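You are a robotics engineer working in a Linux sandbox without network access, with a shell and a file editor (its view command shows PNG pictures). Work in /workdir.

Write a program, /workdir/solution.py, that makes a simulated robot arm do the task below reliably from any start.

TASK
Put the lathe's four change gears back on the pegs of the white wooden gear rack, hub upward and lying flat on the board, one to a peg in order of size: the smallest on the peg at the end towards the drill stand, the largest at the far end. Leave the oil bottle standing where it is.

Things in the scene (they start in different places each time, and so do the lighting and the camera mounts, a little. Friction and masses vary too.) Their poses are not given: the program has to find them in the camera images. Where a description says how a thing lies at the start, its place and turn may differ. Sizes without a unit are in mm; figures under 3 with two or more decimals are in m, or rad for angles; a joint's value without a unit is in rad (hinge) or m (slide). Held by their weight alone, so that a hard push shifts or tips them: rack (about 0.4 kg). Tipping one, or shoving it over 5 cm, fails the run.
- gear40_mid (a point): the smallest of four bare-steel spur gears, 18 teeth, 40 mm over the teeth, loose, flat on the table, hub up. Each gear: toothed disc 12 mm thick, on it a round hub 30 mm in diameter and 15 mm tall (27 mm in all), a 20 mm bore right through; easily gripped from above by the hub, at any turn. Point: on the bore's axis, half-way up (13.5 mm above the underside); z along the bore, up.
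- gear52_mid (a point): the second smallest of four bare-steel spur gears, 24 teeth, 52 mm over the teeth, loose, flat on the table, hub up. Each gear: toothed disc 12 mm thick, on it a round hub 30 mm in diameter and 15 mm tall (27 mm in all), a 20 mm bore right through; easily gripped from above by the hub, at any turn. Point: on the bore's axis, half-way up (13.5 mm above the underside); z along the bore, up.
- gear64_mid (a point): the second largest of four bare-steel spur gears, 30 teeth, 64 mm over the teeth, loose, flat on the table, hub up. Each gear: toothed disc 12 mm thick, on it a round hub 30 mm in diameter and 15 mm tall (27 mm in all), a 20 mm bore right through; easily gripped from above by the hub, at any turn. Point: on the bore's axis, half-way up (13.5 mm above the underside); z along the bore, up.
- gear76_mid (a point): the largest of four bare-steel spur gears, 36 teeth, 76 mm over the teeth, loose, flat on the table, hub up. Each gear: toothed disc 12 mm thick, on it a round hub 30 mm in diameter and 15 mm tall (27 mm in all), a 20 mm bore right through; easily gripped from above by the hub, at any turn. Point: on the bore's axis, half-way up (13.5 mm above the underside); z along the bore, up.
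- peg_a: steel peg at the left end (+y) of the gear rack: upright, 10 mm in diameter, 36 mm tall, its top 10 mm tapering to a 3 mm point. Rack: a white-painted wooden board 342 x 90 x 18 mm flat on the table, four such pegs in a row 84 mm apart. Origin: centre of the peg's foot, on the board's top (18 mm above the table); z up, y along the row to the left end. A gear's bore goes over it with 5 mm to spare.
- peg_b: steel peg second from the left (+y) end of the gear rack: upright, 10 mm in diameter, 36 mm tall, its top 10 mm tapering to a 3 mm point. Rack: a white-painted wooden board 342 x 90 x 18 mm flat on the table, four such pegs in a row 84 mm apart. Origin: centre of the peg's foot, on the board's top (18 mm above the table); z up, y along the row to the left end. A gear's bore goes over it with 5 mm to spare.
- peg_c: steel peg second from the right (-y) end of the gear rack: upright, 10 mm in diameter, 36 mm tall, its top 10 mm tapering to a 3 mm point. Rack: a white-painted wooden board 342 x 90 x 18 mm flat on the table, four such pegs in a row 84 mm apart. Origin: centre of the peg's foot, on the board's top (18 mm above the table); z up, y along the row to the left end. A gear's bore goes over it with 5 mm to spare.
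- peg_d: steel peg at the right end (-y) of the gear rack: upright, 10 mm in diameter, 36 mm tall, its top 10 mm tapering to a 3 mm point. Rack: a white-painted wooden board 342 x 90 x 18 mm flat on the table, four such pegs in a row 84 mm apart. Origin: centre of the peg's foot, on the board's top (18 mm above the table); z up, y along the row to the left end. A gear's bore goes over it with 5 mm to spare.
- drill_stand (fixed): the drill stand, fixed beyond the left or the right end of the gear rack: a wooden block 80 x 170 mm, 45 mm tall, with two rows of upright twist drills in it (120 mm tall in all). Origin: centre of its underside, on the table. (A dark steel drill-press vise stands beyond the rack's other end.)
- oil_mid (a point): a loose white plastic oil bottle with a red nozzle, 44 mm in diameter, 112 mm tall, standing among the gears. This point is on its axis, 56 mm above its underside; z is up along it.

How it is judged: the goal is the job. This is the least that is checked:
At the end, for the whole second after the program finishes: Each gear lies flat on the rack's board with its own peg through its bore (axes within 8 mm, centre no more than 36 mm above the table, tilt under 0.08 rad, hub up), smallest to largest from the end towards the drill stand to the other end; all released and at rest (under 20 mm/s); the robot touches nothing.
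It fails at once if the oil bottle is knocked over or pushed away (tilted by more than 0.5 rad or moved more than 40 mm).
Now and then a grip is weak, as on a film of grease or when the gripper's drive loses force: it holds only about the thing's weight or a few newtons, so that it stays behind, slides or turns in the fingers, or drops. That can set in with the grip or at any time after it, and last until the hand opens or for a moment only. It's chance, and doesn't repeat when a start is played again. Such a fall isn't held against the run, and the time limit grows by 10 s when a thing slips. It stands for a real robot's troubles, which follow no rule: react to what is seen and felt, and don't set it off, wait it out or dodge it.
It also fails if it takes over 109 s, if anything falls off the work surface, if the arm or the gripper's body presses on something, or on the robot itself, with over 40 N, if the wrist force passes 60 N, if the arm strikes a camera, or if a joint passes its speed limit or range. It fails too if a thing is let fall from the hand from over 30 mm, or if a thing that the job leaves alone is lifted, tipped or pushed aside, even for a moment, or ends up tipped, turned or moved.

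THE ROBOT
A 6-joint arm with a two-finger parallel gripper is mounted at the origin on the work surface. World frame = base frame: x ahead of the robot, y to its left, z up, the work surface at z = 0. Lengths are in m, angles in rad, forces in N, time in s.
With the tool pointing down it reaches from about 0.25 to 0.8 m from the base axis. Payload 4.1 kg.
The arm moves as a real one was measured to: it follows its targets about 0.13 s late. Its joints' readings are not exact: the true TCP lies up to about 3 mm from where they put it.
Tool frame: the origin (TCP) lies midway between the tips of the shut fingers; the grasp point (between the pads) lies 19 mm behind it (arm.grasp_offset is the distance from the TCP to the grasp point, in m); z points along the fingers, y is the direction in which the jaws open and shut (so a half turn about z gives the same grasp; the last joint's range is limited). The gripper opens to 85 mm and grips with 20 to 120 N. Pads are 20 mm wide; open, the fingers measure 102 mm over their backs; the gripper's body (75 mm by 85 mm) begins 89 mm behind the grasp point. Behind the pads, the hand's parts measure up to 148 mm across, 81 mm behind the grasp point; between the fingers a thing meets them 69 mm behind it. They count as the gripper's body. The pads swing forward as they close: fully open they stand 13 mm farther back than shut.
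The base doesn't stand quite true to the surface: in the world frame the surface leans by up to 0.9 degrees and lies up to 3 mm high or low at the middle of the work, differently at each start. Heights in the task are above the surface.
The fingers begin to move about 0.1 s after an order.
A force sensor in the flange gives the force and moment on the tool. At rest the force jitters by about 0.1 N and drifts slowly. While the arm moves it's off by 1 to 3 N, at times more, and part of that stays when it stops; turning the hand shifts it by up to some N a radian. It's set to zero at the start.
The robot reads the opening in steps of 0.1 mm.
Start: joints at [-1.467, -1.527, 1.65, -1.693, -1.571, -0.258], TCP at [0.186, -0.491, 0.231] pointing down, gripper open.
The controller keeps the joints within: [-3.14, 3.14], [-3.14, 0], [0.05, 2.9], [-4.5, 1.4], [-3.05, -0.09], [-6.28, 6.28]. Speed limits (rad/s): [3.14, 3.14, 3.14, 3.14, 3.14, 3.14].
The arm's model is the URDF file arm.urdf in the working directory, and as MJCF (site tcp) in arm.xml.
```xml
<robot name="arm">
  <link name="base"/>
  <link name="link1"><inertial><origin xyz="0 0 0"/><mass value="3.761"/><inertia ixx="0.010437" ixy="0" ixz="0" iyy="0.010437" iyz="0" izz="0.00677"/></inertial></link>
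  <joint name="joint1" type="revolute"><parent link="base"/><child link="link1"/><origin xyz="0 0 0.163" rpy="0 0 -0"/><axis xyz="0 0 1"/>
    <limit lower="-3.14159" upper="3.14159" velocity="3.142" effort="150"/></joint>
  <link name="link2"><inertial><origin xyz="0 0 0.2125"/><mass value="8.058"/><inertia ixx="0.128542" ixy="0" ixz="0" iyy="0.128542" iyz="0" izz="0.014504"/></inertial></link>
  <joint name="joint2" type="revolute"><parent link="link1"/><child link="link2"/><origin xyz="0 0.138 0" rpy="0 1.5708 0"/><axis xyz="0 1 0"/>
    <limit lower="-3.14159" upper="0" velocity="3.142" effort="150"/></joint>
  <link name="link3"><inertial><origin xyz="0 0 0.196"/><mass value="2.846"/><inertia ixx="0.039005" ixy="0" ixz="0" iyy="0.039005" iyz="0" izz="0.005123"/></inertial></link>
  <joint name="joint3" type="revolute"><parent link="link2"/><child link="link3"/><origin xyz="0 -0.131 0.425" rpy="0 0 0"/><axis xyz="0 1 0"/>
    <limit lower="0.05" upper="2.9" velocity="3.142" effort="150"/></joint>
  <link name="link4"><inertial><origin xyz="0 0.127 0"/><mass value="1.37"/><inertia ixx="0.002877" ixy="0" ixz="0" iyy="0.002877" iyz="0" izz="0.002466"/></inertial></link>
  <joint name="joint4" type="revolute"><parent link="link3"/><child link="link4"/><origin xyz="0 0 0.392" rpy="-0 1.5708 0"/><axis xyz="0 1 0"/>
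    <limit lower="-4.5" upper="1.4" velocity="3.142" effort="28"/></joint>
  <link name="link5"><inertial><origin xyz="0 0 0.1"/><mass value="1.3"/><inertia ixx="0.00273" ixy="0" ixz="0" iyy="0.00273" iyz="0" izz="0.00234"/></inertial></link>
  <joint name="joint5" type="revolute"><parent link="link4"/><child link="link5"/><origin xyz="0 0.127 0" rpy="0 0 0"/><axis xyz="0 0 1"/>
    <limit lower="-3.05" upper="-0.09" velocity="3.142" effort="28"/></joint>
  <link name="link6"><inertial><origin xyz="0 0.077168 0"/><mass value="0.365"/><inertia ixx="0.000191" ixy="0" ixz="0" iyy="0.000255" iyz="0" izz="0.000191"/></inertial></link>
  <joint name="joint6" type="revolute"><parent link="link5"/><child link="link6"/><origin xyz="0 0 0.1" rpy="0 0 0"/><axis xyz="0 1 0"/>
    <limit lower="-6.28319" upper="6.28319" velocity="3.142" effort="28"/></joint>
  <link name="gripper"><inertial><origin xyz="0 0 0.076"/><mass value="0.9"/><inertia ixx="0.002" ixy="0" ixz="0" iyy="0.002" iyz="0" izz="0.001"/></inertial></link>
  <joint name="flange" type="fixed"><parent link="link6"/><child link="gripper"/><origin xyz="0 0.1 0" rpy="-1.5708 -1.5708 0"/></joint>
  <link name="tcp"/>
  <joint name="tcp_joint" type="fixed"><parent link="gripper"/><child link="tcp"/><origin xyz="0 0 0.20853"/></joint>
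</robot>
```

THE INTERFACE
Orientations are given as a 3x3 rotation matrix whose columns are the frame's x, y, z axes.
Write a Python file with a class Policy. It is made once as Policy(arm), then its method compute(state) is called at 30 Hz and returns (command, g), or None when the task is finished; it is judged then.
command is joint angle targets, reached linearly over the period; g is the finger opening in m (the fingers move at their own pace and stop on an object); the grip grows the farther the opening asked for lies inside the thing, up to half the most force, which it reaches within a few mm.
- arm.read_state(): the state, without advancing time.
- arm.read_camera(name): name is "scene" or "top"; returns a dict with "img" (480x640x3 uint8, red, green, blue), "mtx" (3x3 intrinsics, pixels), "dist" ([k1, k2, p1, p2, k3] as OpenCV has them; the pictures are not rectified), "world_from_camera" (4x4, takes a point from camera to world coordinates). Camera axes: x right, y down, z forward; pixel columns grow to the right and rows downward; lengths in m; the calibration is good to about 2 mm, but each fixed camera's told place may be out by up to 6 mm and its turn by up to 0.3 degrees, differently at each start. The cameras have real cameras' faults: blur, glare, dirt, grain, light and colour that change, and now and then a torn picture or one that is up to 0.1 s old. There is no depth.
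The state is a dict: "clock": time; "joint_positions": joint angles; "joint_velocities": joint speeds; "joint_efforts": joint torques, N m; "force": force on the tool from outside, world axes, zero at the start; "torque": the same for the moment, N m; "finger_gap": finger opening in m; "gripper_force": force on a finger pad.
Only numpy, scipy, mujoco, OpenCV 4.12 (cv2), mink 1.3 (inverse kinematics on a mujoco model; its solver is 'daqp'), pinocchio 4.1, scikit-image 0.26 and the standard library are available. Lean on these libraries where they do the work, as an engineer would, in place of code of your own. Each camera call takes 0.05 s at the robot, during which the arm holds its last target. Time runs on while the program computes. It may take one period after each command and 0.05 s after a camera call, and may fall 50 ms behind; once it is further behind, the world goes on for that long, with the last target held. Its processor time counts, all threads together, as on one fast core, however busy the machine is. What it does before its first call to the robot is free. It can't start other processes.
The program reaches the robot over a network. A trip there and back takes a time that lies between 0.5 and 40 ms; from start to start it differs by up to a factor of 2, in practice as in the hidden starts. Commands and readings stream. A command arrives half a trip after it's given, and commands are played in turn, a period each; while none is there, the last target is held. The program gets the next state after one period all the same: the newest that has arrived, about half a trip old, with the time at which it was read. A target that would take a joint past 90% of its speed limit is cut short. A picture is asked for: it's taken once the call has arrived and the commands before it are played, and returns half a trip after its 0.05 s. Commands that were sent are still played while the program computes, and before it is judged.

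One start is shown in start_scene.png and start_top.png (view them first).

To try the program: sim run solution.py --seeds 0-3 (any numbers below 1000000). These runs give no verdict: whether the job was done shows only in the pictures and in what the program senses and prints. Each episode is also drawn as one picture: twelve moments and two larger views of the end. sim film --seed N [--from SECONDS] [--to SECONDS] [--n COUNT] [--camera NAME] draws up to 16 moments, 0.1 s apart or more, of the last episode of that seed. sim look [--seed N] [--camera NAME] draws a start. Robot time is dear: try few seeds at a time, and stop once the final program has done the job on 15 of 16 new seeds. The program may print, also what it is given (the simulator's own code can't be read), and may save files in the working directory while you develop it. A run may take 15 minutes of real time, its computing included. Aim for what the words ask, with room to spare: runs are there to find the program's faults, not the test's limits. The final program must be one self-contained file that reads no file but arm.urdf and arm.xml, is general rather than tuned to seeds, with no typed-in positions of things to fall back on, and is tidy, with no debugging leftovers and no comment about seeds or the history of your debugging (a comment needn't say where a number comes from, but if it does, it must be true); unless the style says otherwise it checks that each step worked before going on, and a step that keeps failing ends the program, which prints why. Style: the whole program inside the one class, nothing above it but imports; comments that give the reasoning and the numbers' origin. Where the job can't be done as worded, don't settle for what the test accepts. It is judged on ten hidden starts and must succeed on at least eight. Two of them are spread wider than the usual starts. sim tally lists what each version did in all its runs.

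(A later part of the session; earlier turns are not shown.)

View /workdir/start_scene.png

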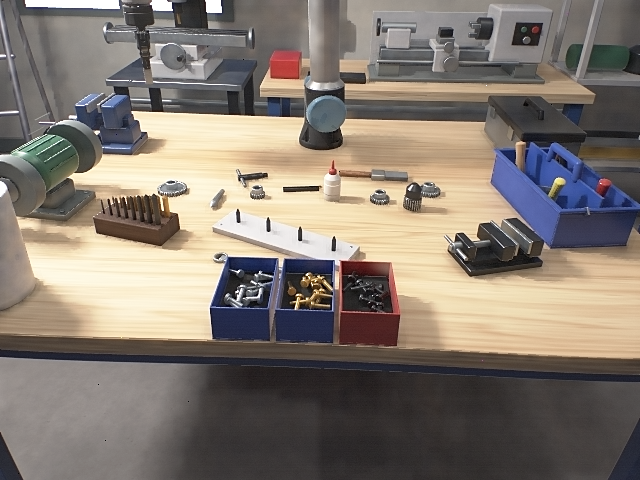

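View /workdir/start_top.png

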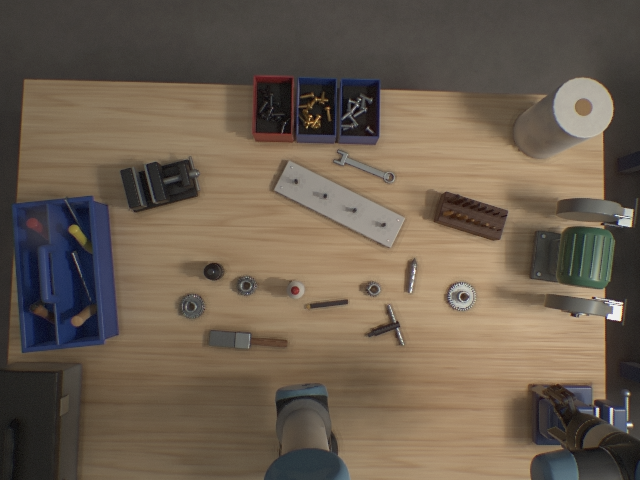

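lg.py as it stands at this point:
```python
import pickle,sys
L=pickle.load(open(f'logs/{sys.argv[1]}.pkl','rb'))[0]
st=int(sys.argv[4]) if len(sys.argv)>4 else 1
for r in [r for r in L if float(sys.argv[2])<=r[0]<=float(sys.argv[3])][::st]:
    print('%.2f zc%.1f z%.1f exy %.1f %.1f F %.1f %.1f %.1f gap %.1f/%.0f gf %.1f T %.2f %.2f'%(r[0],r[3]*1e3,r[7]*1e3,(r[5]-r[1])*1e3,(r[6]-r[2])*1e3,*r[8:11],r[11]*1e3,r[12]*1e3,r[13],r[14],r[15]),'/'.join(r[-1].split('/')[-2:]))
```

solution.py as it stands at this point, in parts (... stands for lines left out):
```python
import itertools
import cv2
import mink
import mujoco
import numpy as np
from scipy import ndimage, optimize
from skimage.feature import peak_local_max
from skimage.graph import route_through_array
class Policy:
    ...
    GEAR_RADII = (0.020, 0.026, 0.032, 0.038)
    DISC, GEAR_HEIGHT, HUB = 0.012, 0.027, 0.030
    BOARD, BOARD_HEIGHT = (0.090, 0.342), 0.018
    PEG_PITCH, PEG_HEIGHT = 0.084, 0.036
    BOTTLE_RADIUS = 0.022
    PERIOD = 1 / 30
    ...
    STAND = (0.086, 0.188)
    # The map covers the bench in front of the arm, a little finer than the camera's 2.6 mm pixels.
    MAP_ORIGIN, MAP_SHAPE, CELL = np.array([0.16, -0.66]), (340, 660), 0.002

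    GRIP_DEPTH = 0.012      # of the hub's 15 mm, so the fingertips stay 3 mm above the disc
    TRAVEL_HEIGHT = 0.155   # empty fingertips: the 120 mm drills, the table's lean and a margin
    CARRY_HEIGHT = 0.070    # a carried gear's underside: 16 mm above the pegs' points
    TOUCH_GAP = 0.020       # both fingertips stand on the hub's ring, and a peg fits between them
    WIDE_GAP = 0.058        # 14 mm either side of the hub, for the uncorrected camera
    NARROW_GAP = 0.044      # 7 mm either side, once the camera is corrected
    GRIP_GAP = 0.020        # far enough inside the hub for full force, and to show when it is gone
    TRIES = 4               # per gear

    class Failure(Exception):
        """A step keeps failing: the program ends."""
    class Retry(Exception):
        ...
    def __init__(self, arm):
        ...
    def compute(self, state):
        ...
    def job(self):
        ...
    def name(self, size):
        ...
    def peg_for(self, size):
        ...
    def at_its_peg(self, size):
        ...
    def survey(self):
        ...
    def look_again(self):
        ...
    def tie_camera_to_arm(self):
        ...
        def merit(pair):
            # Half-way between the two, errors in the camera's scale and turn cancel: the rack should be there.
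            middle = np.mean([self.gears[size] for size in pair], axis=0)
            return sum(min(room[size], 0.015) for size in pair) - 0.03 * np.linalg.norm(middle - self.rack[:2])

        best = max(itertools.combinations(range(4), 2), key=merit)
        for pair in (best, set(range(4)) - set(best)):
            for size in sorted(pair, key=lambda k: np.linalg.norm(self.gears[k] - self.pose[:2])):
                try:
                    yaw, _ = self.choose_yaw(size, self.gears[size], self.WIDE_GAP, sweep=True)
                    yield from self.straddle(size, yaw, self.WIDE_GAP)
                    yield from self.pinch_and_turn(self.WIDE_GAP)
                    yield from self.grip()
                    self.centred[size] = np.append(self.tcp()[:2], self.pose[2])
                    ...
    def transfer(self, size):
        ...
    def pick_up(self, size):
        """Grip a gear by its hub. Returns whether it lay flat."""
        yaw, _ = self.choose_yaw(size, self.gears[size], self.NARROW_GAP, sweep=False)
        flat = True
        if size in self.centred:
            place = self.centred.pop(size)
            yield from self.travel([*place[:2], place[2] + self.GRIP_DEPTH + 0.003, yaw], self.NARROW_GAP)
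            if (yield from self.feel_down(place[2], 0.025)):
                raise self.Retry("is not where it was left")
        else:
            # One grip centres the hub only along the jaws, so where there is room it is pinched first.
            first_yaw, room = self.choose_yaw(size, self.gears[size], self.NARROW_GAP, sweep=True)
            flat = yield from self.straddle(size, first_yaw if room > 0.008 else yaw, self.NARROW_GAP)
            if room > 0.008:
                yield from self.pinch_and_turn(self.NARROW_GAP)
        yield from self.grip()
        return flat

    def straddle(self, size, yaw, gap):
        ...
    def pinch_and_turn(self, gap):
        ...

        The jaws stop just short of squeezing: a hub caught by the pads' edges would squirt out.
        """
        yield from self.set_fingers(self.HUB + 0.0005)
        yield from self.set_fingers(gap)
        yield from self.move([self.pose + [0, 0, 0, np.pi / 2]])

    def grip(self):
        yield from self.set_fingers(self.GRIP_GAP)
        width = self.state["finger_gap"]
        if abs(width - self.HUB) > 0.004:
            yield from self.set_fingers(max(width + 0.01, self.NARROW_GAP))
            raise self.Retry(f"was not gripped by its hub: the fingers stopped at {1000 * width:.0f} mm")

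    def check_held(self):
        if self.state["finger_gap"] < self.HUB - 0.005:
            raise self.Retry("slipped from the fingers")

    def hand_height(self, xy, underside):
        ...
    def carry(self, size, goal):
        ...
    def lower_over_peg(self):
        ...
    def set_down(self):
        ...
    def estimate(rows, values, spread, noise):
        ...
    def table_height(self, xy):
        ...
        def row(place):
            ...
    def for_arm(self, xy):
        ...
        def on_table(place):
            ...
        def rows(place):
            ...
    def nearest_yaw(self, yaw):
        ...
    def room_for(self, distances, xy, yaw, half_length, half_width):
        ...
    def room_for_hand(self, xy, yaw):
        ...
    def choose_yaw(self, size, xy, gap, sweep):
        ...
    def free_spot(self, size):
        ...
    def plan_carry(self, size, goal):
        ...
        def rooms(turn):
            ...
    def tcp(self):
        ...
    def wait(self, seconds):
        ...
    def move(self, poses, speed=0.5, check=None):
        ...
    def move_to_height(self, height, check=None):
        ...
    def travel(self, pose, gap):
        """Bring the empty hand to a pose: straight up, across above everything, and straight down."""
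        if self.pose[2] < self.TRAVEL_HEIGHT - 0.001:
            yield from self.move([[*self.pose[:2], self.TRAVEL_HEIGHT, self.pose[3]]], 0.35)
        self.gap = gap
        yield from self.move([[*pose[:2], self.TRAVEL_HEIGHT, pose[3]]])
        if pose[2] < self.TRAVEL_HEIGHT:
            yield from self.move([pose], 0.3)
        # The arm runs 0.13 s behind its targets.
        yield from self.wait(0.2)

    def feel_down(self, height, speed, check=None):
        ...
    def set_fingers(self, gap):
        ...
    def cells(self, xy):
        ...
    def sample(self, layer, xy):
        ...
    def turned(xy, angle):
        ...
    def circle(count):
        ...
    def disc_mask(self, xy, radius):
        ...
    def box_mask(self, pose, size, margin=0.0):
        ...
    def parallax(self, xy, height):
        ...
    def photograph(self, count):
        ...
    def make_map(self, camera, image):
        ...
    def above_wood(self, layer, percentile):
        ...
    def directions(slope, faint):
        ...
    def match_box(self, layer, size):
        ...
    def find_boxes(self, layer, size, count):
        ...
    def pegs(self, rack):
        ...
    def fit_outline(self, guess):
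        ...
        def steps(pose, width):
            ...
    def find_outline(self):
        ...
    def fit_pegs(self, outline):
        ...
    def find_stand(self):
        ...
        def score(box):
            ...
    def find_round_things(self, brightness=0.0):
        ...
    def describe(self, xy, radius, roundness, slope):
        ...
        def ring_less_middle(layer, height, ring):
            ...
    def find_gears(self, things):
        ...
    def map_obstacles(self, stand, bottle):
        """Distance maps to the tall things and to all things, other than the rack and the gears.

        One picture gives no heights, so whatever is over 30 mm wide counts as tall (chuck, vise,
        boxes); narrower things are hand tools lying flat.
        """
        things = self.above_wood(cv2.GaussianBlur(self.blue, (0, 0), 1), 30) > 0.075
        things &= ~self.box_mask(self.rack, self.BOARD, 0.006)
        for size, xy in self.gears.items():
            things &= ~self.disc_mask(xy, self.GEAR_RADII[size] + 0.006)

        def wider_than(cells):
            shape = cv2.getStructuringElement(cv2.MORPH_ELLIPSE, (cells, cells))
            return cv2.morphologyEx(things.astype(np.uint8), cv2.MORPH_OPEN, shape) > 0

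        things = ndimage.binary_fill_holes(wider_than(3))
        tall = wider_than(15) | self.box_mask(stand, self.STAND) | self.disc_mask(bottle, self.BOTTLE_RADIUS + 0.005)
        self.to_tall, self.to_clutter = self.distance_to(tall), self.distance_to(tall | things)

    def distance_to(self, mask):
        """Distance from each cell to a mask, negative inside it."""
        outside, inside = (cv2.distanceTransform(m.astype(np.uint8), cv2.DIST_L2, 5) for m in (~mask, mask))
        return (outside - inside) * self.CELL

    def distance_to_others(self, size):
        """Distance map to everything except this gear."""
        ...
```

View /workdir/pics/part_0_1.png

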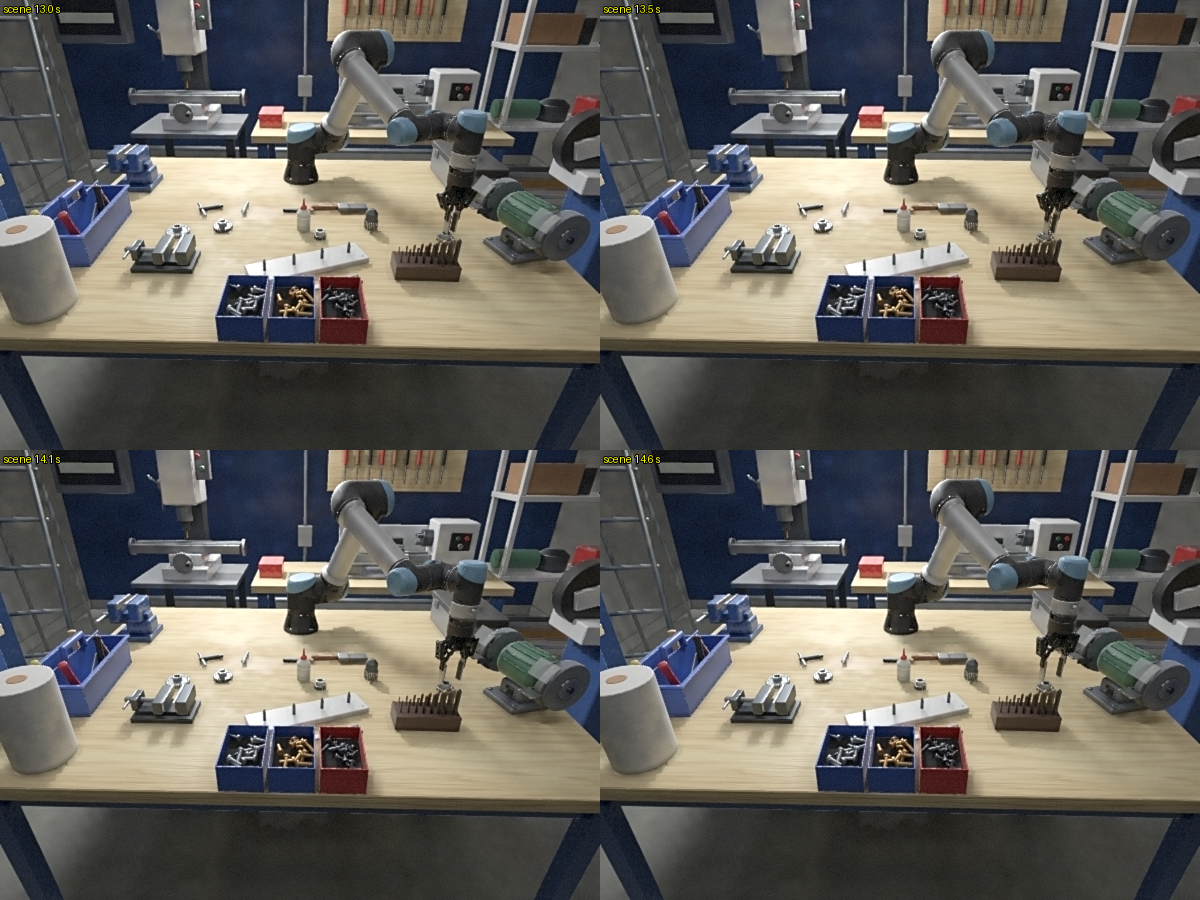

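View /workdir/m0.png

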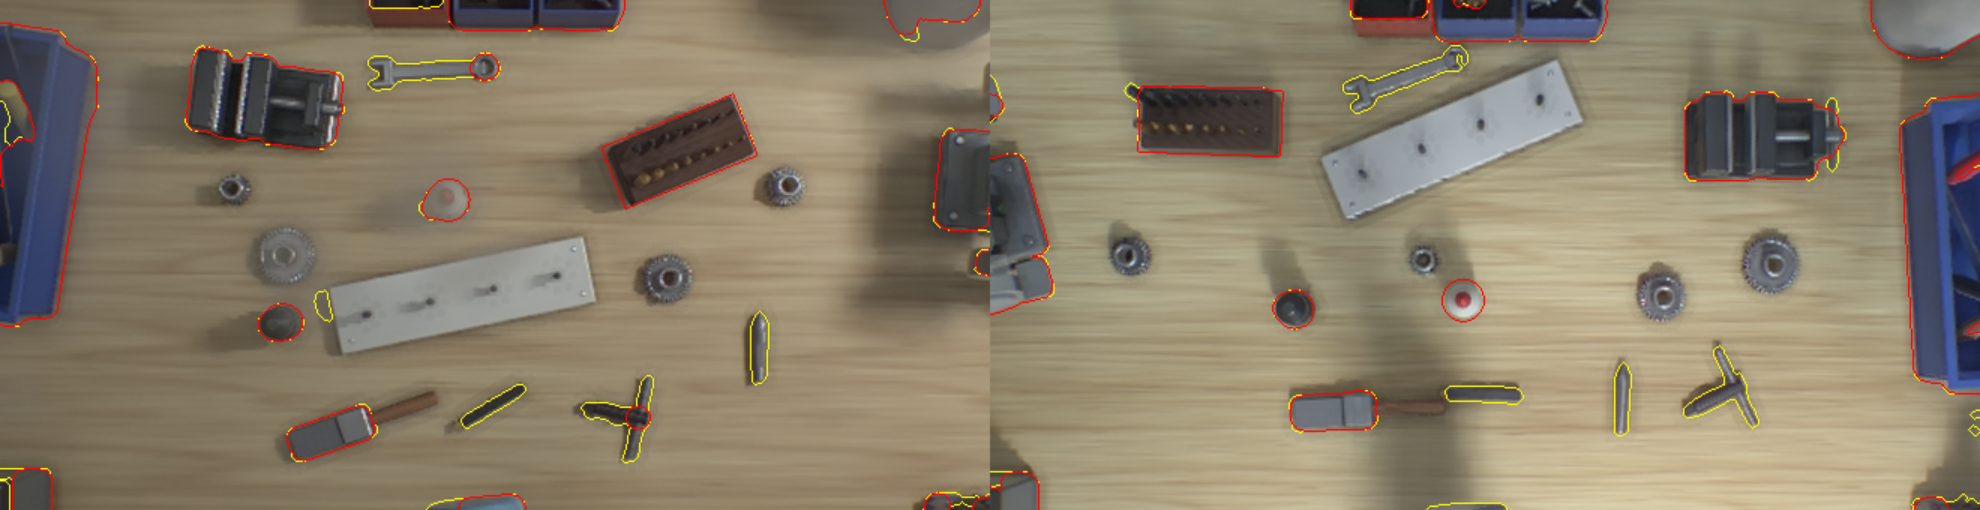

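```bash
cd /workdir; cat > ed.py <<'E'
def edit(*pairs):
    s=open('/workdir/solution.py').read()
    for a,b in zip(pairs[::2],pairs[1::2]):
        assert s.count(a)==1,(s.count(a),a)
        s=s.replace(a,b)
    open('/workdir/solution.py','w').write(s)
    open('/workdir/dev.py','w').write(s+open('/workdir/devtail.txt').read())
E
python - <<'E'
from ed import edit
edit('''        things &= ~self.box_mask(self.rack, self.BOARD, 0.006)
''','''        things |= self.above_wood(self.red, 50) > 0.2
        things &= ~self.box_mask(self.rack, self.BOARD, 0.006) & ~self.box_mask(stand, self.STAND, 0.006)
''',
'''        tall = wider_than(15) | self.box_mask''','''        tall = wider_than(15)
        # Machines at the map's sides may overhang, like a grinder's tool rest, and a part that is
        # off the table lies nearer the camera's foot than it seems. So their outlines are drawn
        # inwards for every height up to that of the hand's knuckles.
        labels, _ = ndimage.label(tall)
        machines = self.grid[tall & np.isin(labels, labels[:, [0, -1]])]
        for height in np.arange(0.02, 0.15, 0.02):
            nearer = machines - (machines - self.eye[:2]) * height / self.eye[2]
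            tall[tuple(np.round(self.cells(nearer)).astype(int).T)] = True
        tall |= self.box_mask''',
"WIDE_GAP = 0.058        # 14 mm","WIDE_GAP = 0.064        # 17 mm",
'''    TRIES = 4 ''','''    PINCH_GAP = 0.029       # a light squeeze of about 15 N, enough to centre a hub and to gauge it
    TRIES = 4 ''',
'''                    yield from self.grip()
                    self.centred''','''                    yield from self.grip(self.PINCH_GAP)
                    self.centred''',
'''        yield from self.grip()
        return flat''','''        yield from self.grip(self.GRIP_GAP)
        return flat''',
'''    def grip(self):
        yield from self.set_fingers(self.GRIP_GAP)
        width = self.state["finger_gap"]
        if abs(width - self.HUB) > 0.004:''','''    def held_width(self):
        """The width of what is between the pads. The fingers give: a hub reads 25 mm at 60 N."""
        return self.state["finger_gap"] + self.state["gripper_force"] * 0.005 / 60

    def grip(self, gap):
        """Close the fingers and make sure that it is a hub they hold."""
        yield from self.set_fingers(gap)
        width = self.held_width()
        if abs(width - self.HUB) > 0.004 or width < gap + 0.0002:''',
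'''        if self.state["finger_gap"] < self.HUB - 0.005:''','''        if self.held_width() < self.HUB - 0.007:''',
"yield from self.move([[*pose[:2], self.TRAVEL_HEIGHT, pose[3]]])","yield from self.move([[*pose[:2], self.pose[2], pose[3]]])")
E
sim run dev.py --seeds 0-3
```

```text
seed 0: stopped at 113.73 s: the program stopped with an error, or used up its computing time (113.73 s, 7.78 s of it while the program computed)
  peaks (forces smoothed over 0.04 s; joint_speed as a share of its limit): {'wrist_N': 44.59, 'joint_speed': 0.89}
  printed:
    Traceback (most recent call last):
      File "/workdir/dev.py", line 761, in compute
        if r is None or len(s.log)%600==0: pickle.dump((s.log,s.maps if r is None else [],s.plans,getattr(s,'to_tall',0),getattr(s,'to_clutter',0)),open('logs/%s.pkl'%s.id,'wb'))
                                           ~~~~~~~~~~~^^^^^^^^^^^^^^^^^^^^^^^^^^^^^^^^^^^^^^^^^^^^^^^^^^^^^^^^^^^^^^^^^^^^^^^^^^^^^^^^^^^^^^^^^^^^^^^^^^^^^^^^^^^^^^^^^^^^^^^^^^^^
    OSError: [Errno 27] File too large
    log 156313426
    18.4 look [1.31, 1.31, 1.33, 1.26] 
    ties (array([ 470.4, -230.5]), array([-3. ,  0.2])) (array([505.8, 277.9]), array([-7.6, -1.6])) z [0.4 4.3]
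       seat True 0.6
    31.9 look [1.31, 1.31, 1.32, None] 
       seat True 0.8
    47.5 look [1.31, 1.31, None, 1.04] 
    53.5 s: the 76 mm gear slipped from the fingers
    60.0 look [1.31, 1.31, None, 0.86] 
    65.8 s: the 76 mm gear slipped from the fingers
    72.4 look [1.31, 1.31, None, 0.82] RACK MOVED [-2.   1.9  2.5]
       seat False 37.9
    96.9 look [1.32, 1.31, 1.3, 0.98] RACK MOVED [-2.4 -1.  11.3]
       seat True 0.8
    113.5 look [1.32, 1.31, None, 1.01] 
    Stopped: the 76 mm gear is not on its peg after 4 tries
seed 1: stopped at 48.17 s: the force at the wrist passed 60 N (48.17 s, 2.86 s of it while the program computed)
  peaks (forces smoothed over 0.04 s; joint_speed as a share of its limit): {'wrist_N': 76.83, 'joint_speed': 0.89}
  printed:
    log 156388524
    16.0 s: the 64 mm gear was not gripped by its hub: the fingers stopped at 29 mm
    18.2 look [1.32, 1.3, 1.32, 1.33] 
    ties (array([ 480.1, -373.8]), array([ 5.6, -8.3])) z [0.3 0.3]
       seat True -0.6
    28.8 look [1.09, 1.3, 1.32, 1.33] 0:[4.6 2. ] 
       seat True -0.1
    46.0 look [1.04, 1.3, None, 1.33] 
seed 2: stopped at 89.68 s: the force at the wrist passed 60 N (89.68 s, 3.63 s of it while the program computed)
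  peaks (forces smoothed over 0.04 s; joint_speed as a share of its limit): {'wrist_N': 62.53, 'joint_speed': 0.89}
  printed:
    log 156444599
    9.3 s: the 40 mm gear was not gripped by its hub: the fingers stopped at 29 mm
    17.3 s: the 52 mm gear was not gripped by its hub: the fingers stopped at 29 mm
    18.9 look [1.31, 1.29, 1.32, 1.31] 
    36.4 look [1.32, 1.3, 1.31, 1.31] 
    ties (array([346.1, 274.3]), array([-8.2,  0.2])) (array([ 506.2, -354. ]), array([-5.2,  0.4])) z [-3.7  1.5  1.5 -4.6]
       seat True 1.2
    49.0 look [0.96, 1.29, 1.31, 1.31] 
       seat True 0.9
    61.3 look [0.95, 1.24, 1.32, 1.3] 1:[1.3 4.3] 
       seat True 0.5
    71.3 look [0.98, 1.24, 1.19, 1.31] 1:[1.3 4.4] 2:[-0.1  4.1] 
       seat True 0.7
    86.7 look [0.83, 1.23, 1.13, None] 1:[1.3 4.5] 2:[0.1 4.5] 
seed 3: stopped at 109.01 s: out of time (109.01 s, 4.55 s of it while the program computed)
  peaks (forces smoothed over 0.04 s; joint_speed as a share of its limit): {'wrist_N': 35.19, 'joint_speed': 0.89}
  printed:
    log 156600395
    18.0 s: the 40 mm gear was not gripped by its hub: the fingers stopped at 29 mm
    19.8 look [1.32, 1.31, 1.32, 1.32] 
    ties (array([ 487.9, -328.5]), array([0.2, 4.8])) z [-4.3 -2.5]
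       seat True 0.8
    31.3 look [1.32, 1.22, 1.32, 1.32] 1:[-0.5  1.9] 
       seat True 0.5
    48.1 look [1.32, 1.23, 1.32, 0.76] 1:[-0.6  1.8] 3:[1.4 2.7] 
       seat True 0.9
    59.3 look [1.32, 1.22, 0.78, 0.93] 1:[-0.5  2.1] 
    69.1 look [1.32, 1.23, 1.32, 0.94] 1:[0.4 3.2] 3:[1.5 1.7] RACK MOVED [1.1 1.6 4.9]
       seat True 0.8
    79.6 look [1.32, 1.24, 1.31, 0.84] 1:[0.4 3.2] 3:[0.1 3.1] 
       seat True 0.6
    93.0 look [1.32, 1.24, 0.76, 0.94] 1:[0.4 3.2] 
       seat False 35.8
seed 0 drawn, picture: /workdir/pics/film_18_0.png
seed 1 drawn, picture: /workdir/pics/film_18_1.png
seed 2 drawn, picture: /workdir/pics/film_18_2.png
seed 3 drawn, picture: /workdir/pics/film_18_3.png
4 run
```

View /workdir/pics/film_18_2.png

```bash
cd /workdir; ls -la logs; python lg.py 156444599 7.0 9.4 2 | cut -c1-100; python lg.py 156444599 53 60 3
```

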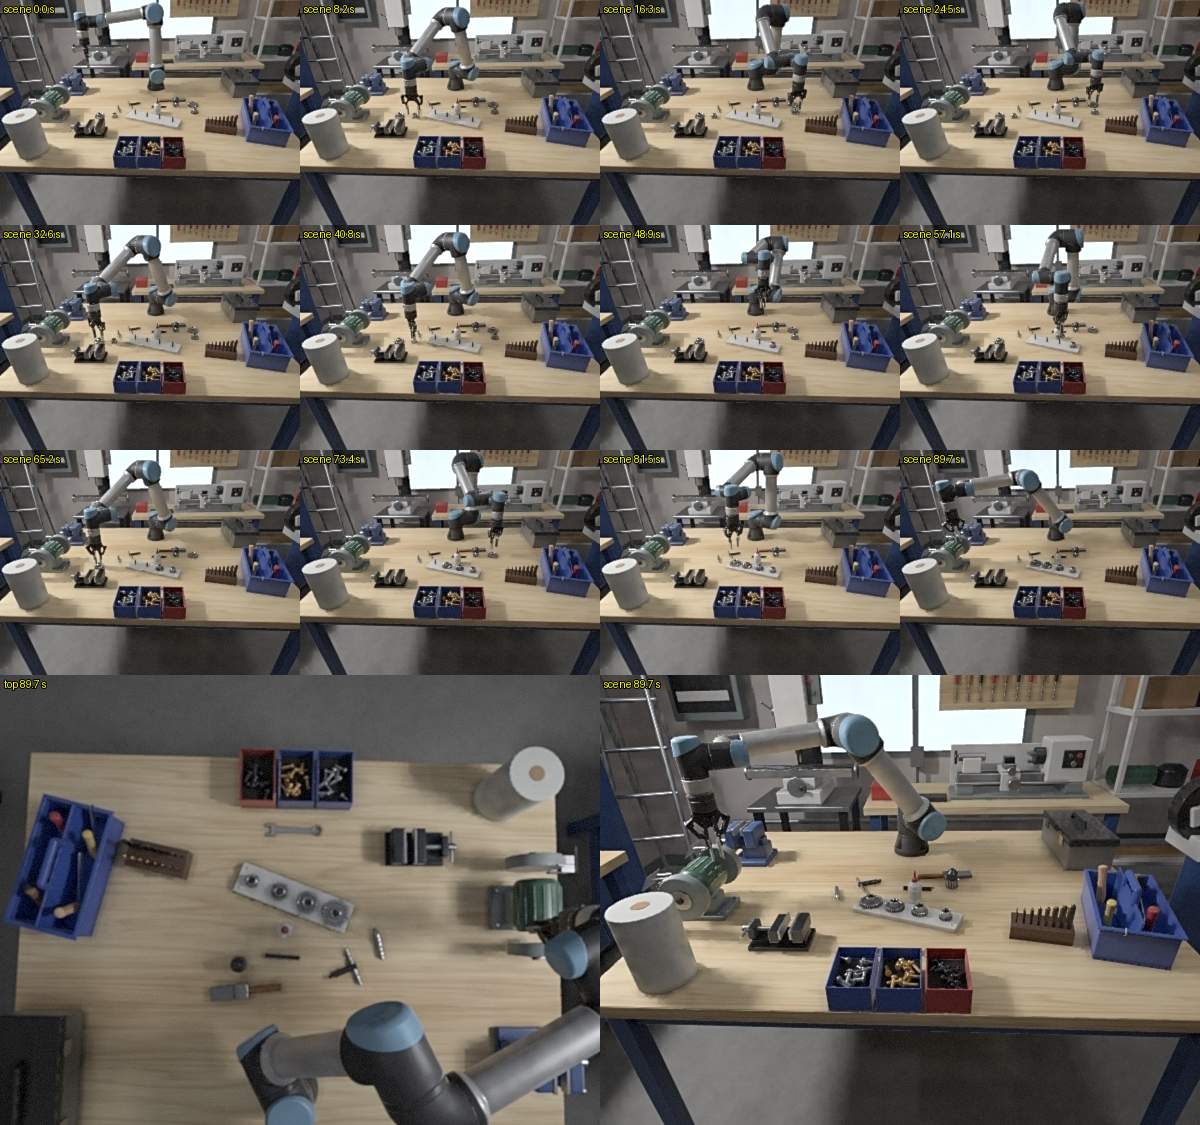

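```text
total 104156
drwxr-xr-x 2 agent agent     4096 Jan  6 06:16 .
drwxr-xr-x 6 agent agent     4096 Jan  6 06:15 ..
-rw-r--r-- 1 agent agent 67108864 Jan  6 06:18 156313426.pkl
-rw-r--r-- 1 agent agent  2202539 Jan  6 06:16 156388524.pkl
-rw-r--r-- 1 agent agent  2610266 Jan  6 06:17 156444599.pkl
-rw-r--r-- 1 agent agent  2799625 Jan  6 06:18 156600395.pkl
-rw-r--r-- 1 agent agent 15946059 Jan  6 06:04 453465191.pkl
-rw-r--r-- 1 agent agent 15968090 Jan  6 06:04 453465441.pkl
7.02 zc11.3 z11.3 exy -0.0 -0.0 F -0.5 -0.2 1.0 gap 30.5/64 gf 0.3 T -0.06 0.17 pinch_and_turn/set_f
7.08 zc11.3 z11.3 exy -0.0 -0.0 F -0.8 0.1 0.9 gap 30.5/64 gf 0.3 T -0.06 0.17 pinch_and_turn/set_fi
7.15 zc11.3 z11.3 exy -0.0 -0.0 F -0.0 0.3 0.6 gap 31.1/64 gf 0.0 T 0.02 -0.01 pinch_and_turn/set_fi
7.22 zc11.3 z11.3 exy -0.0 -0.0 F -0.2 0.2 0.4 gap 40.2/64 gf 0.0 T 0.01 0.01 pinch_and_turn/set_fin
7.28 zc11.3 z11.3 exy 0.0 0.0 F -0.6 0.0 0.3 gap 50.2/64 gf 0.0 T 0.01 0.02 pinch_and_turn/set_finge
7.35 zc11.3 z11.3 exy -0.0 -0.0 F -0.4 0.1 0.5 gap 60.2/64 gf 0.0 T 0.01 0.01 pinch_and_turn/set_fin
7.42 zc11.3 z11.3 exy 0.0 0.0 F -0.1 0.1 0.1 gap 63.9/64 gf 0.0 T 0.00 0.00 pinch_and_turn/set_finge
7.48 zc11.3 z11.3 exy 0.0 0.0 F -0.3 0.2 0.2 gap 64.0/64 gf 0.0 T 0.00 0.01 pinch_and_turn/move
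7.55 zc11.3 z11.3 exy 0.0 0.0 F -0.3 0.1 0.5 gap 64.0/64 gf 0.0 T 0.00 0.01 pinch_and_turn/move
7.62 zc11.3 z11.3 exy 0.0 -0.0 F -0.2 -0.3 0.4 gap 64.0/64 gf 0.0 T 0.00 0.01 pinch_and_turn/move
7.68 zc11.3 z11.3 exy 0.0 0.0 F -0.0 -0.8 0.2 gap 64.0/64 gf 0.0 T 0.01 0.01 pinch_and_turn/move
7.75 zc11.3 z11.3 exy 0.0 0.0 F 0.3 0.2 -0.5 gap 64.0/64 gf 0.0 T 0.01 0.02 pinch_and_turn/move
7.82 zc11.3 z11.3 exy 0.0 0.0 F -0.3 0.3 0.9 gap 64.0/64 gf 0.0 T 0.00 0.01 pinch_and_turn/move
7.88 zc11.3 z11.3 exy -0.0 -0.0 F -0.5 -0.4 0.4 gap 64.0/64 gf 0.0 T -0.00 0.00 pinch_and_turn/move
7.95 zc11.3 z11.3 exy 0.0 -0.0 F -0.7 0.6 0.2 gap 64.0/64 gf 0.0 T -0.00 0.01 pinch_and_turn/move
8.02 zc11.3 z11.3 exy -0.0 -0.0 F 0.2 1.2 0.8 gap 64.0/64 gf 0.0 T -0.01 0.02 pinch_and_turn/move
8.08 zc11.3 z11.3 exy 0.0 -0.0 F -0.3 2.2 0.8 gap 64.0/64 gf 0.0 T -0.01 0.01 pinch_and_turn/move
8.15 zc11.3 z11.3 exy 0.0 0.0 F 0.3 1.1 0.6 gap 64.0/64 gf 0.0 T -0.01 0.00 pinch_and_turn/move
8.22 zc11.3 z11.3 exy -0.0 0.0 F -0.9 1.9 0.3 gap 64.0/64 gf 0.0 T -0.02 -0.00 pinch_and_turn/move
8.28 zc11.3 z11.3 exy -0.0 0.0 F -0.9 2.4 0.2 gap 64.0/64 gf 0.0 T -0.02 0.00 pinch_and_turn/move
8.35 zc11.3 z11.3 exy -0.0 0.0 F -0.9 3.3 0.6 gap 64.0/64 gf 0.0 T -0.03 -0.01 pinch_and_turn/move
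8.42 zc11.3 z11.3 exy 0.0 -0.0 F -0.0 2.2 -0.2 gap 64.0/64 gf 0.0 T -0.01 0.00 pinch_and_turn/move
8.48 zc11.3 z11.3 exy -0.0 0.0 F -0.6 2.5 0.4 gap 64.0/29 gf 0.0 T -0.02 -0.01 grip/set_fingers
8.55 zc11.3 z11.3 exy 0.0 -0.0 F -1.5 3.0 -0.4 gap 64.0/29 gf 0.0 T -0.01 -0.01 grip/set_fingers
8.62 zc11.3 z11.3 exy 0.0 0.0 F -1.7 2.4 -0.1 gap 63.4/29 gf 0.0 T -0.02 -0.01 grip/set_fingers
8.68 zc11.3 z11.3 exy 0.0 0.0 F -1.2 2.9 0.2 gap 54.4/29 gf 0.0 T -0.02 -0.01 grip/set_fingers
8.75 zc11.3 z11.3 exy -0.0 0.0 F -1.4 2.8 -0.2 gap 44.4/29 gf 0.0 T -0.02 -0.01 grip/set_fingers
8.82 zc11.3 z11.3 exy -0.0 0.0 F -1.1 2.6 -0.1 gap 34.4/29 gf 0.0 T 0.01 0.03 grip/set_fingers
8.88 zc11.3 z11.3 exy -0.0 0.0 F -1.2 3.0 0.9 gap 29.0/29 gf 0.3 T 0.12 0.07 grip/set_fingers
8.95 zc11.3 z11.3 exy -0.0 0.0 F -1.2 3.3 0.7 gap 29.0/44 gf 0.3 T 0.14 0.10 grip/set_fingers
9.02 zc11.3 z11.3 exy -0.0 0.0 F -1.3 3.1 0.9 gap 29.0/44 gf 0.3 T 0.14 0.09 grip/set_fingers
9.08 zc11.3 z11.3 exy -0.0 0.0 F -0.8 2.8 0.2 gap 29.5/44 gf 0.0 T -0.03 -0.00 grip/set_fingers
9.15 zc11.3 z11.3 exy 0.0 0.0 F -0.9 2.5 0.2 gap 38.7/44 gf 0.0 T -0.02 -0.00 grip/set_fingers
9.22 zc11.3 z11.3 exy 0.0 -0.0 F -1.0 2.7 0.1 gap 43.9/44 gf 0.0 T -0.02 0.00 grip/set_fingers
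9.28 zc11.5 z11.3 exy -0.0 -0.0 F -0.9 2.4 0.1 gap 44.0/44 gf 0.0 T -0.02 0.00 travel/move
9.35 zc15.1 z11.3 exy -0.0 -0.0 F -0.8 2.7 0.0 gap 44.0/44 gf 0.0 T -0.02 -0.01 travel/move
53.02 zc16.9 z21.2 exy 0.0 0.0 F 0.0 2.7 0.1 gap 44.0/44 gf 0.0 T -0.02 0.01 straddle/feel_down
53.12 zc16.9 z18.7 exy -0.0 -0.0 F -0.3 3.3 0.3 gap 44.0/44 gf 0.0 T -0.02 0.01 straddle/feel_down
53.22 zc16.9 z17.2 exy -0.1 -0.0 F -0.5 2.9 0.0 gap 44.0/30 gf 0.0 T -0.01 0.02 pinch_and_turn/set_fingers
53.32 zc16.9 z16.9 exy -0.0 -0.0 F -0.8 2.9 -0.3 gap 44.0/30 gf 0.0 T -0.02 0.01 pinch_and_turn/set_fingers
53.42 zc16.9 z16.9 exy -0.0 -0.0 F -0.6 3.3 0.1 gap 34.4/30 gf 0.6 T -0.14 0.02 pinch_and_turn/set_fingers
53.52 zc16.9 z16.9 exy 0.0 -0.0 F -0.6 3.0 -0.8 gap 30.5/30 gf 0.0 T -0.01 0.02 pinch_and_turn/set_fingers
53.62 zc16.9 z16.9 exy 0.0 0.0 F -0.6 2.9 -1.0 gap 30.5/44 gf 0.0 T -0.01 0.02 pinch_and_turn/set_fingers
53.72 zc16.9 z16.9 exy 0.0 0.0 F -0.7 3.0 -0.7 gap 35.2/44 gf 0.0 T -0.01 0.01 pinch_and_turn/set_fingers
53.82 zc16.9 z16.9 exy 0.0 0.0 F -0.8 2.9 -0.5 gap 43.9/44 gf 0.0 T -0.00 0.01 pinch_and_turn/set_fingers
53.92 zc16.9 z16.9 exy 0.0 -0.0 F -0.6 2.9 -0.7 gap 44.0/44 gf 0.0 T -0.01 0.01 pinch_and_turn/move
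54.02 zc16.9 z16.9 exy -0.0 0.0 F -0.8 2.7 -0.4 gap 44.0/44 gf 0.0 T -0.01 0.01 pinch_and_turn/move
54.12 zc16.9 z16.9 exy -0.0 -0.0 F -0.6 2.4 -0.5 gap 44.0/44 gf 0.0 T -0.01 0.01 pinch_and_turn/move
54.22 zc16.9 z16.9 exy -0.0 -0.0 F -1.3 3.6 -0.6 gap 44.0/44 gf 0.0 T -0.03 0.00 pinch_and_turn/move
54.32 zc16.9 z16.9 exy -0.0 -0.0 F -1.0 2.1 -0.3 gap 44.0/44 gf 0.0 T -0.02 0.00 pinch_and_turn/move
54.42 zc16.9 z16.9 exy 0.0 -0.0 F -0.9 3.1 -0.3 gap 44.0/44 gf 0.0 T -0.02 0.00 pinch_and_turn/move
54.52 zc16.9 z16.9 exy 0.0 0.0 F -3.2 3.4 -0.3 gap 44.0/44 gf 0.0 T -0.01 -0.00 pinch_and_turn/move
54.62 zc16.9 z16.9 exy 0.0 0.0 F -2.6 4.0 0.5 gap 44.0/44 gf 0.0 T -0.02 -0.01 pinch_and_turn/move
54.72 zc16.9 z16.9 exy 0.0 -0.0 F -3.3 2.8 0.8 gap 44.0/44 gf 0.0 T -0.02 -0.02 pinch_and_turn/move
54.82 zc16.9 z16.9 exy 0.0 -0.0 F -4.4 3.1 -0.0 gap 44.0/44 gf 0.0 T -0.02 -0.02 pinch_and_turn/move
54.92 zc16.9 z16.9 exy 0.0 -0.0 F -4.2 2.2 -0.3 gap 44.0/20 gf 0.0 T -0.01 -0.01 grip/set_fingers
55.02 zc16.9 z16.9 exy 0.0 -0.0 F -4.5 2.5 0.2 gap 43.4/20 gf 0.0 T -0.01 -0.04 grip/set_fingers
55.12 zc16.9 z16.9 exy -0.1 -0.0 F -6.6 1.4 1.1 gap 29.4/20 gf 0.6 T -0.23 0.52 grip/set_fingers
55.22 zc16.9 z17.4 exy 0.4 0.1 F -6.1 1.7 9.6 gap 24.2/20 gf 60.7 T -0.24 0.59 grip/set_fingers
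55.32 zc19.0 z17.4 exy 0.4 0.1 F -6.2 1.9 9.3 gap 24.2/20 gf 60.7 T -0.24 0.56 carry/move
55.42 zc30.9 z17.7 exy 0.0 0.0 F -4.7 2.5 -2.7 gap 24.2/20 gf 59.7 T -0.00 -0.01 carry/move
55.52 zc50.2 z22.8 exy -0.4 -0.2 F -3.6 2.2 -4.4 gap 24.2/20 gf 59.7 T -0.01 -0.00 carry/move
55.62 zc69.8 z36.8 exy -0.3 -0.1 F -3.7 2.5 -3.5 gap 24.2/20 gf 59.7 T -0.00 -0.01 carry/move
55.72 zc83.2 z55.4 exy -0.0 -0.0 F -4.5 2.3 -1.9 gap 24.2/20 gf 59.7 T -0.01 -0.01 carry/move
55.82 zc86.6 z72.8 exy 0.2 0.1 F -3.8 2.0 -0.5 gap 24.2/20 gf 59.7 T 0.00 -0.02 carry/move
55.92 zc86.6 z82.9 exy 0.2 1.2 F -5.1 3.0 -1.1 gap 24.2/20 gf 59.7 T -0.01 -0.01 carry/move
56.02 zc86.5 z85.8 exy -2.3 12.5 F -4.8 2.4 -2.6 gap 24.2/20 gf 59.7 T 0.10 0.01 carry/move
56.12 zc86.3 z86.3 exy -10.1 32.8 F -4.1 4.5 -2.4 gap 24.2/20 gf 59.7 T 0.29 0.10 carry/move
56.22 zc86.0 z86.3 exy -16.4 44.5 F -4.2 5.0 -1.8 gap 24.2/20 gf 59.7 T 0.20 0.11 carry/move
56.32 zc85.8 z86.1 exy -20.2 46.7 F -4.6 1.2 -3.7 gap 24.2/20 gf 59.7 T 0.04 0.03 carry/move
56.42 zc85.5 z85.8 exy -26.9 43.6 F -4.5 3.0 -2.0 gap 24.2/20 gf 59.7 T -0.05 0.07 carry/move
56.52 zc85.3 z85.6 exy -32.8 40.1 F -3.7 2.7 -2.4 gap 24.2/20 gf 59.7 T -0.07 0.09 carry/move
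56.62 zc85.1 z85.4 exy -33.5 39.7 F -5.0 4.2 -2.1 gap 24.2/20 gf 59.7 T -0.03 0.02 carry/move
56.72 zc84.9 z85.2 exy -26.6 43.4 F -4.8 3.7 -2.7 gap 24.2/20 gf 59.7 T 0.04 -0.07 carry/move
56.82 zc84.6 z84.9 exy -12.9 46.7 F -1.6 4.3 -2.1 gap 24.2/20 gf 59.7 T 0.07 -0.21 carry/move
56.92 zc84.4 z84.6 exy -2.1 36.1 F -0.7 3.1 -3.3 gap 24.2/20 gf 59.7 T -0.07 -0.21 carry/move
57.02 zc84.4 z84.3 exy 0.4 15.4 F -3.0 1.7 -1.6 gap 24.2/20 gf 59.7 T -0.33 -0.07 carry/move
57.12 zc84.4 z84.2 exy 0.1 3.7 F -2.2 2.9 -2.2 gap 24.2/20 gf 59.7 T -0.22 0.00 lower_over_peg/wait
57.22 zc84.4 z84.2 exy -0.1 0.7 F -2.4 3.2 -2.8 gap 24.2/20 gf 59.7 T -0.05 -0.00 lower_over_peg/wait
57.32 zc81.4 z84.2 exy -0.1 0.1 F -2.4 2.9 -1.7 gap 24.2/20 gf 59.7 T -0.02 -0.00 lower_over_peg/feel_down
57.42 zc78.4 z83.0 exy -0.1 0.0 F -2.4 3.3 -2.0 gap 24.2/20 gf 59.7 T -0.01 -0.01 lower_over_peg/feel_down
57.52 zc75.4 z80.4 exy -0.1 0.0 F -2.8 4.0 -1.3 gap 24.2/20 gf 59.7 T -0.02 -0.01 lower_over_peg/feel_down
57.62 zc72.4 z77.4 exy -0.1 0.0 F -2.8 3.7 -2.1 gap 24.2/20 gf 59.7 T -0.01 -0.01 lower_over_peg/feel_down
57.72 zc69.4 z74.4 exy -0.1 0.0 F -2.7 3.8 -1.8 gap 24.2/20 gf 59.7 T -0.02 -0.02 lower_over_peg/feel_down
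57.82 zc66.4 z71.4 exy -0.1 0.0 F -2.8 3.7 -1.5 gap 24.2/20 gf 59.7 T -0.02 -0.02 lower_over_peg/feel_down
57.92 zc63.4 z68.4 exy -0.1 0.0 F -2.8 2.5 -1.9 gap 24.2/20 gf 59.7 T -0.00 -0.02 lower_over_peg/feel_down
58.02 zc60.4 z65.4 exy -0.1 0.0 F -3.2 3.2 -1.5 gap 24.2/20 gf 59.7 T -0.01 -0.02 lower_over_peg/feel_down
58.12 zc57.4 z62.4 exy -0.1 0.0 F -2.7 4.1 -1.9 gap 24.2/20 gf 59.7 T -0.01 -0.01 lower_over_peg/feel_down
58.22 zc54.4 z59.4 exy -0.1 0.0 F -2.3 3.0 -2.1 gap 24.2/20 gf 59.7 T -0.01 -0.02 lower_over_peg/feel_down
58.32 zc51.4 z56.4 exy -0.1 0.0 F -2.9 2.6 -2.0 gap 24.2/20 gf 59.7 T -0.00 -0.01 lower_over_peg/feel_down
58.42 zc48.4 z53.4 exy -0.1 0.0 F -2.0 3.7 -1.7 gap 24.2/20 gf 59.7 T -0.01 -0.01 lower_over_peg/feel_down
58.52 zc45.4 z50.4 exy -0.1 0.0 F -2.7 3.5 -1.6 gap 24.2/20 gf 59.7 T -0.02 -0.01 lower_over_peg/feel_down
58.62 zc42.4 z47.4 exy -0.1 0.0 F -2.5 3.6 -1.4 gap 24.2/20 gf 59.7 T -0.02 -0.02 lower_over_peg/feel_down
58.72 zc39.4 z44.4 exy -0.1 0.0 F -2.8 3.1 -2.2 gap 24.2/20 gf 59.7 T -0.01 -0.01 lower_over_peg/feel_down
58.82 zc36.4 z41.4 exy -0.1 0.0 F -2.6 3.9 -1.9 gap 24.2/20 gf 59.7 T -0.01 -0.01 lower_over_peg/feel_down
58.92 zc34.8 z38.4 exy -0.1 0.0 F -2.9 3.4 -2.2 gap 24.2/20 gf 59.7 T -0.01 -0.01 lower_over_peg/feel_down
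59.02 zc34.8 z35.8 exy -0.2 0.0 F -2.0 3.5 -2.7 gap 24.2/20 gf 59.7 T -0.01 -0.01 lower_over_peg/feel_down
59.12 zc33.3 z34.8 exy -0.2 0.0 F -2.2 3.9 -2.2 gap 24.2/20 gf 59.7 T -0.01 -0.00 lower_over_peg/feel_down
59.22 zc31.8 z34.1 exy -0.1 0.0 F -2.4 3.4 -1.9 gap 24.2/20 gf 59.7 T -0.01 -0.02 lower_over_peg/feel_down
59.32 zc33.3 z33.2 exy 0.2 -0.0 F -7.0 4.5 17.6 gap 24.2/44 gf 61.3 T 0.28 1.66 transfer/set_fingers
59.42 zc33.3 z33.4 exy 0.4 -0.0 F -3.1 3.4 3.6 gap 24.8/44 gf 53.0 T 0.07 0.32 transfer/set_fingers
59.52 zc33.3 z33.2 exy 0.0 0.0 F -2.3 3.0 -0.1 gap 38.8/44 gf 0.0 T -0.02 -0.01 transfer/set_fingers
59.62 zc33.3 z33.3 exy 0.0 -0.0 F -2.4 2.9 0.3 gap 44.0/44 gf 0.0 T -0.02 -0.01 transfer/set_fingers
59.72 zc37.1 z33.3 exy 0.0 -0.0 F -2.6 3.1 0.2 gap 44.0/44 gf 0.0 T -0.02 -0.00 travel/move
59.82 zc57.9 z34.4 exy -0.2 0.0 F -2.4 3.2 -1.7 gap 44.0/44 gf 0.0 T -0.02 -0.01 travel/move
59.92 zc91.7 z43.9 exy -0.5 0.1 F -2.5 2.7 -2.2 gap 44.0/44 gf 0.0 T -0.01 -0.00 travel/move
```

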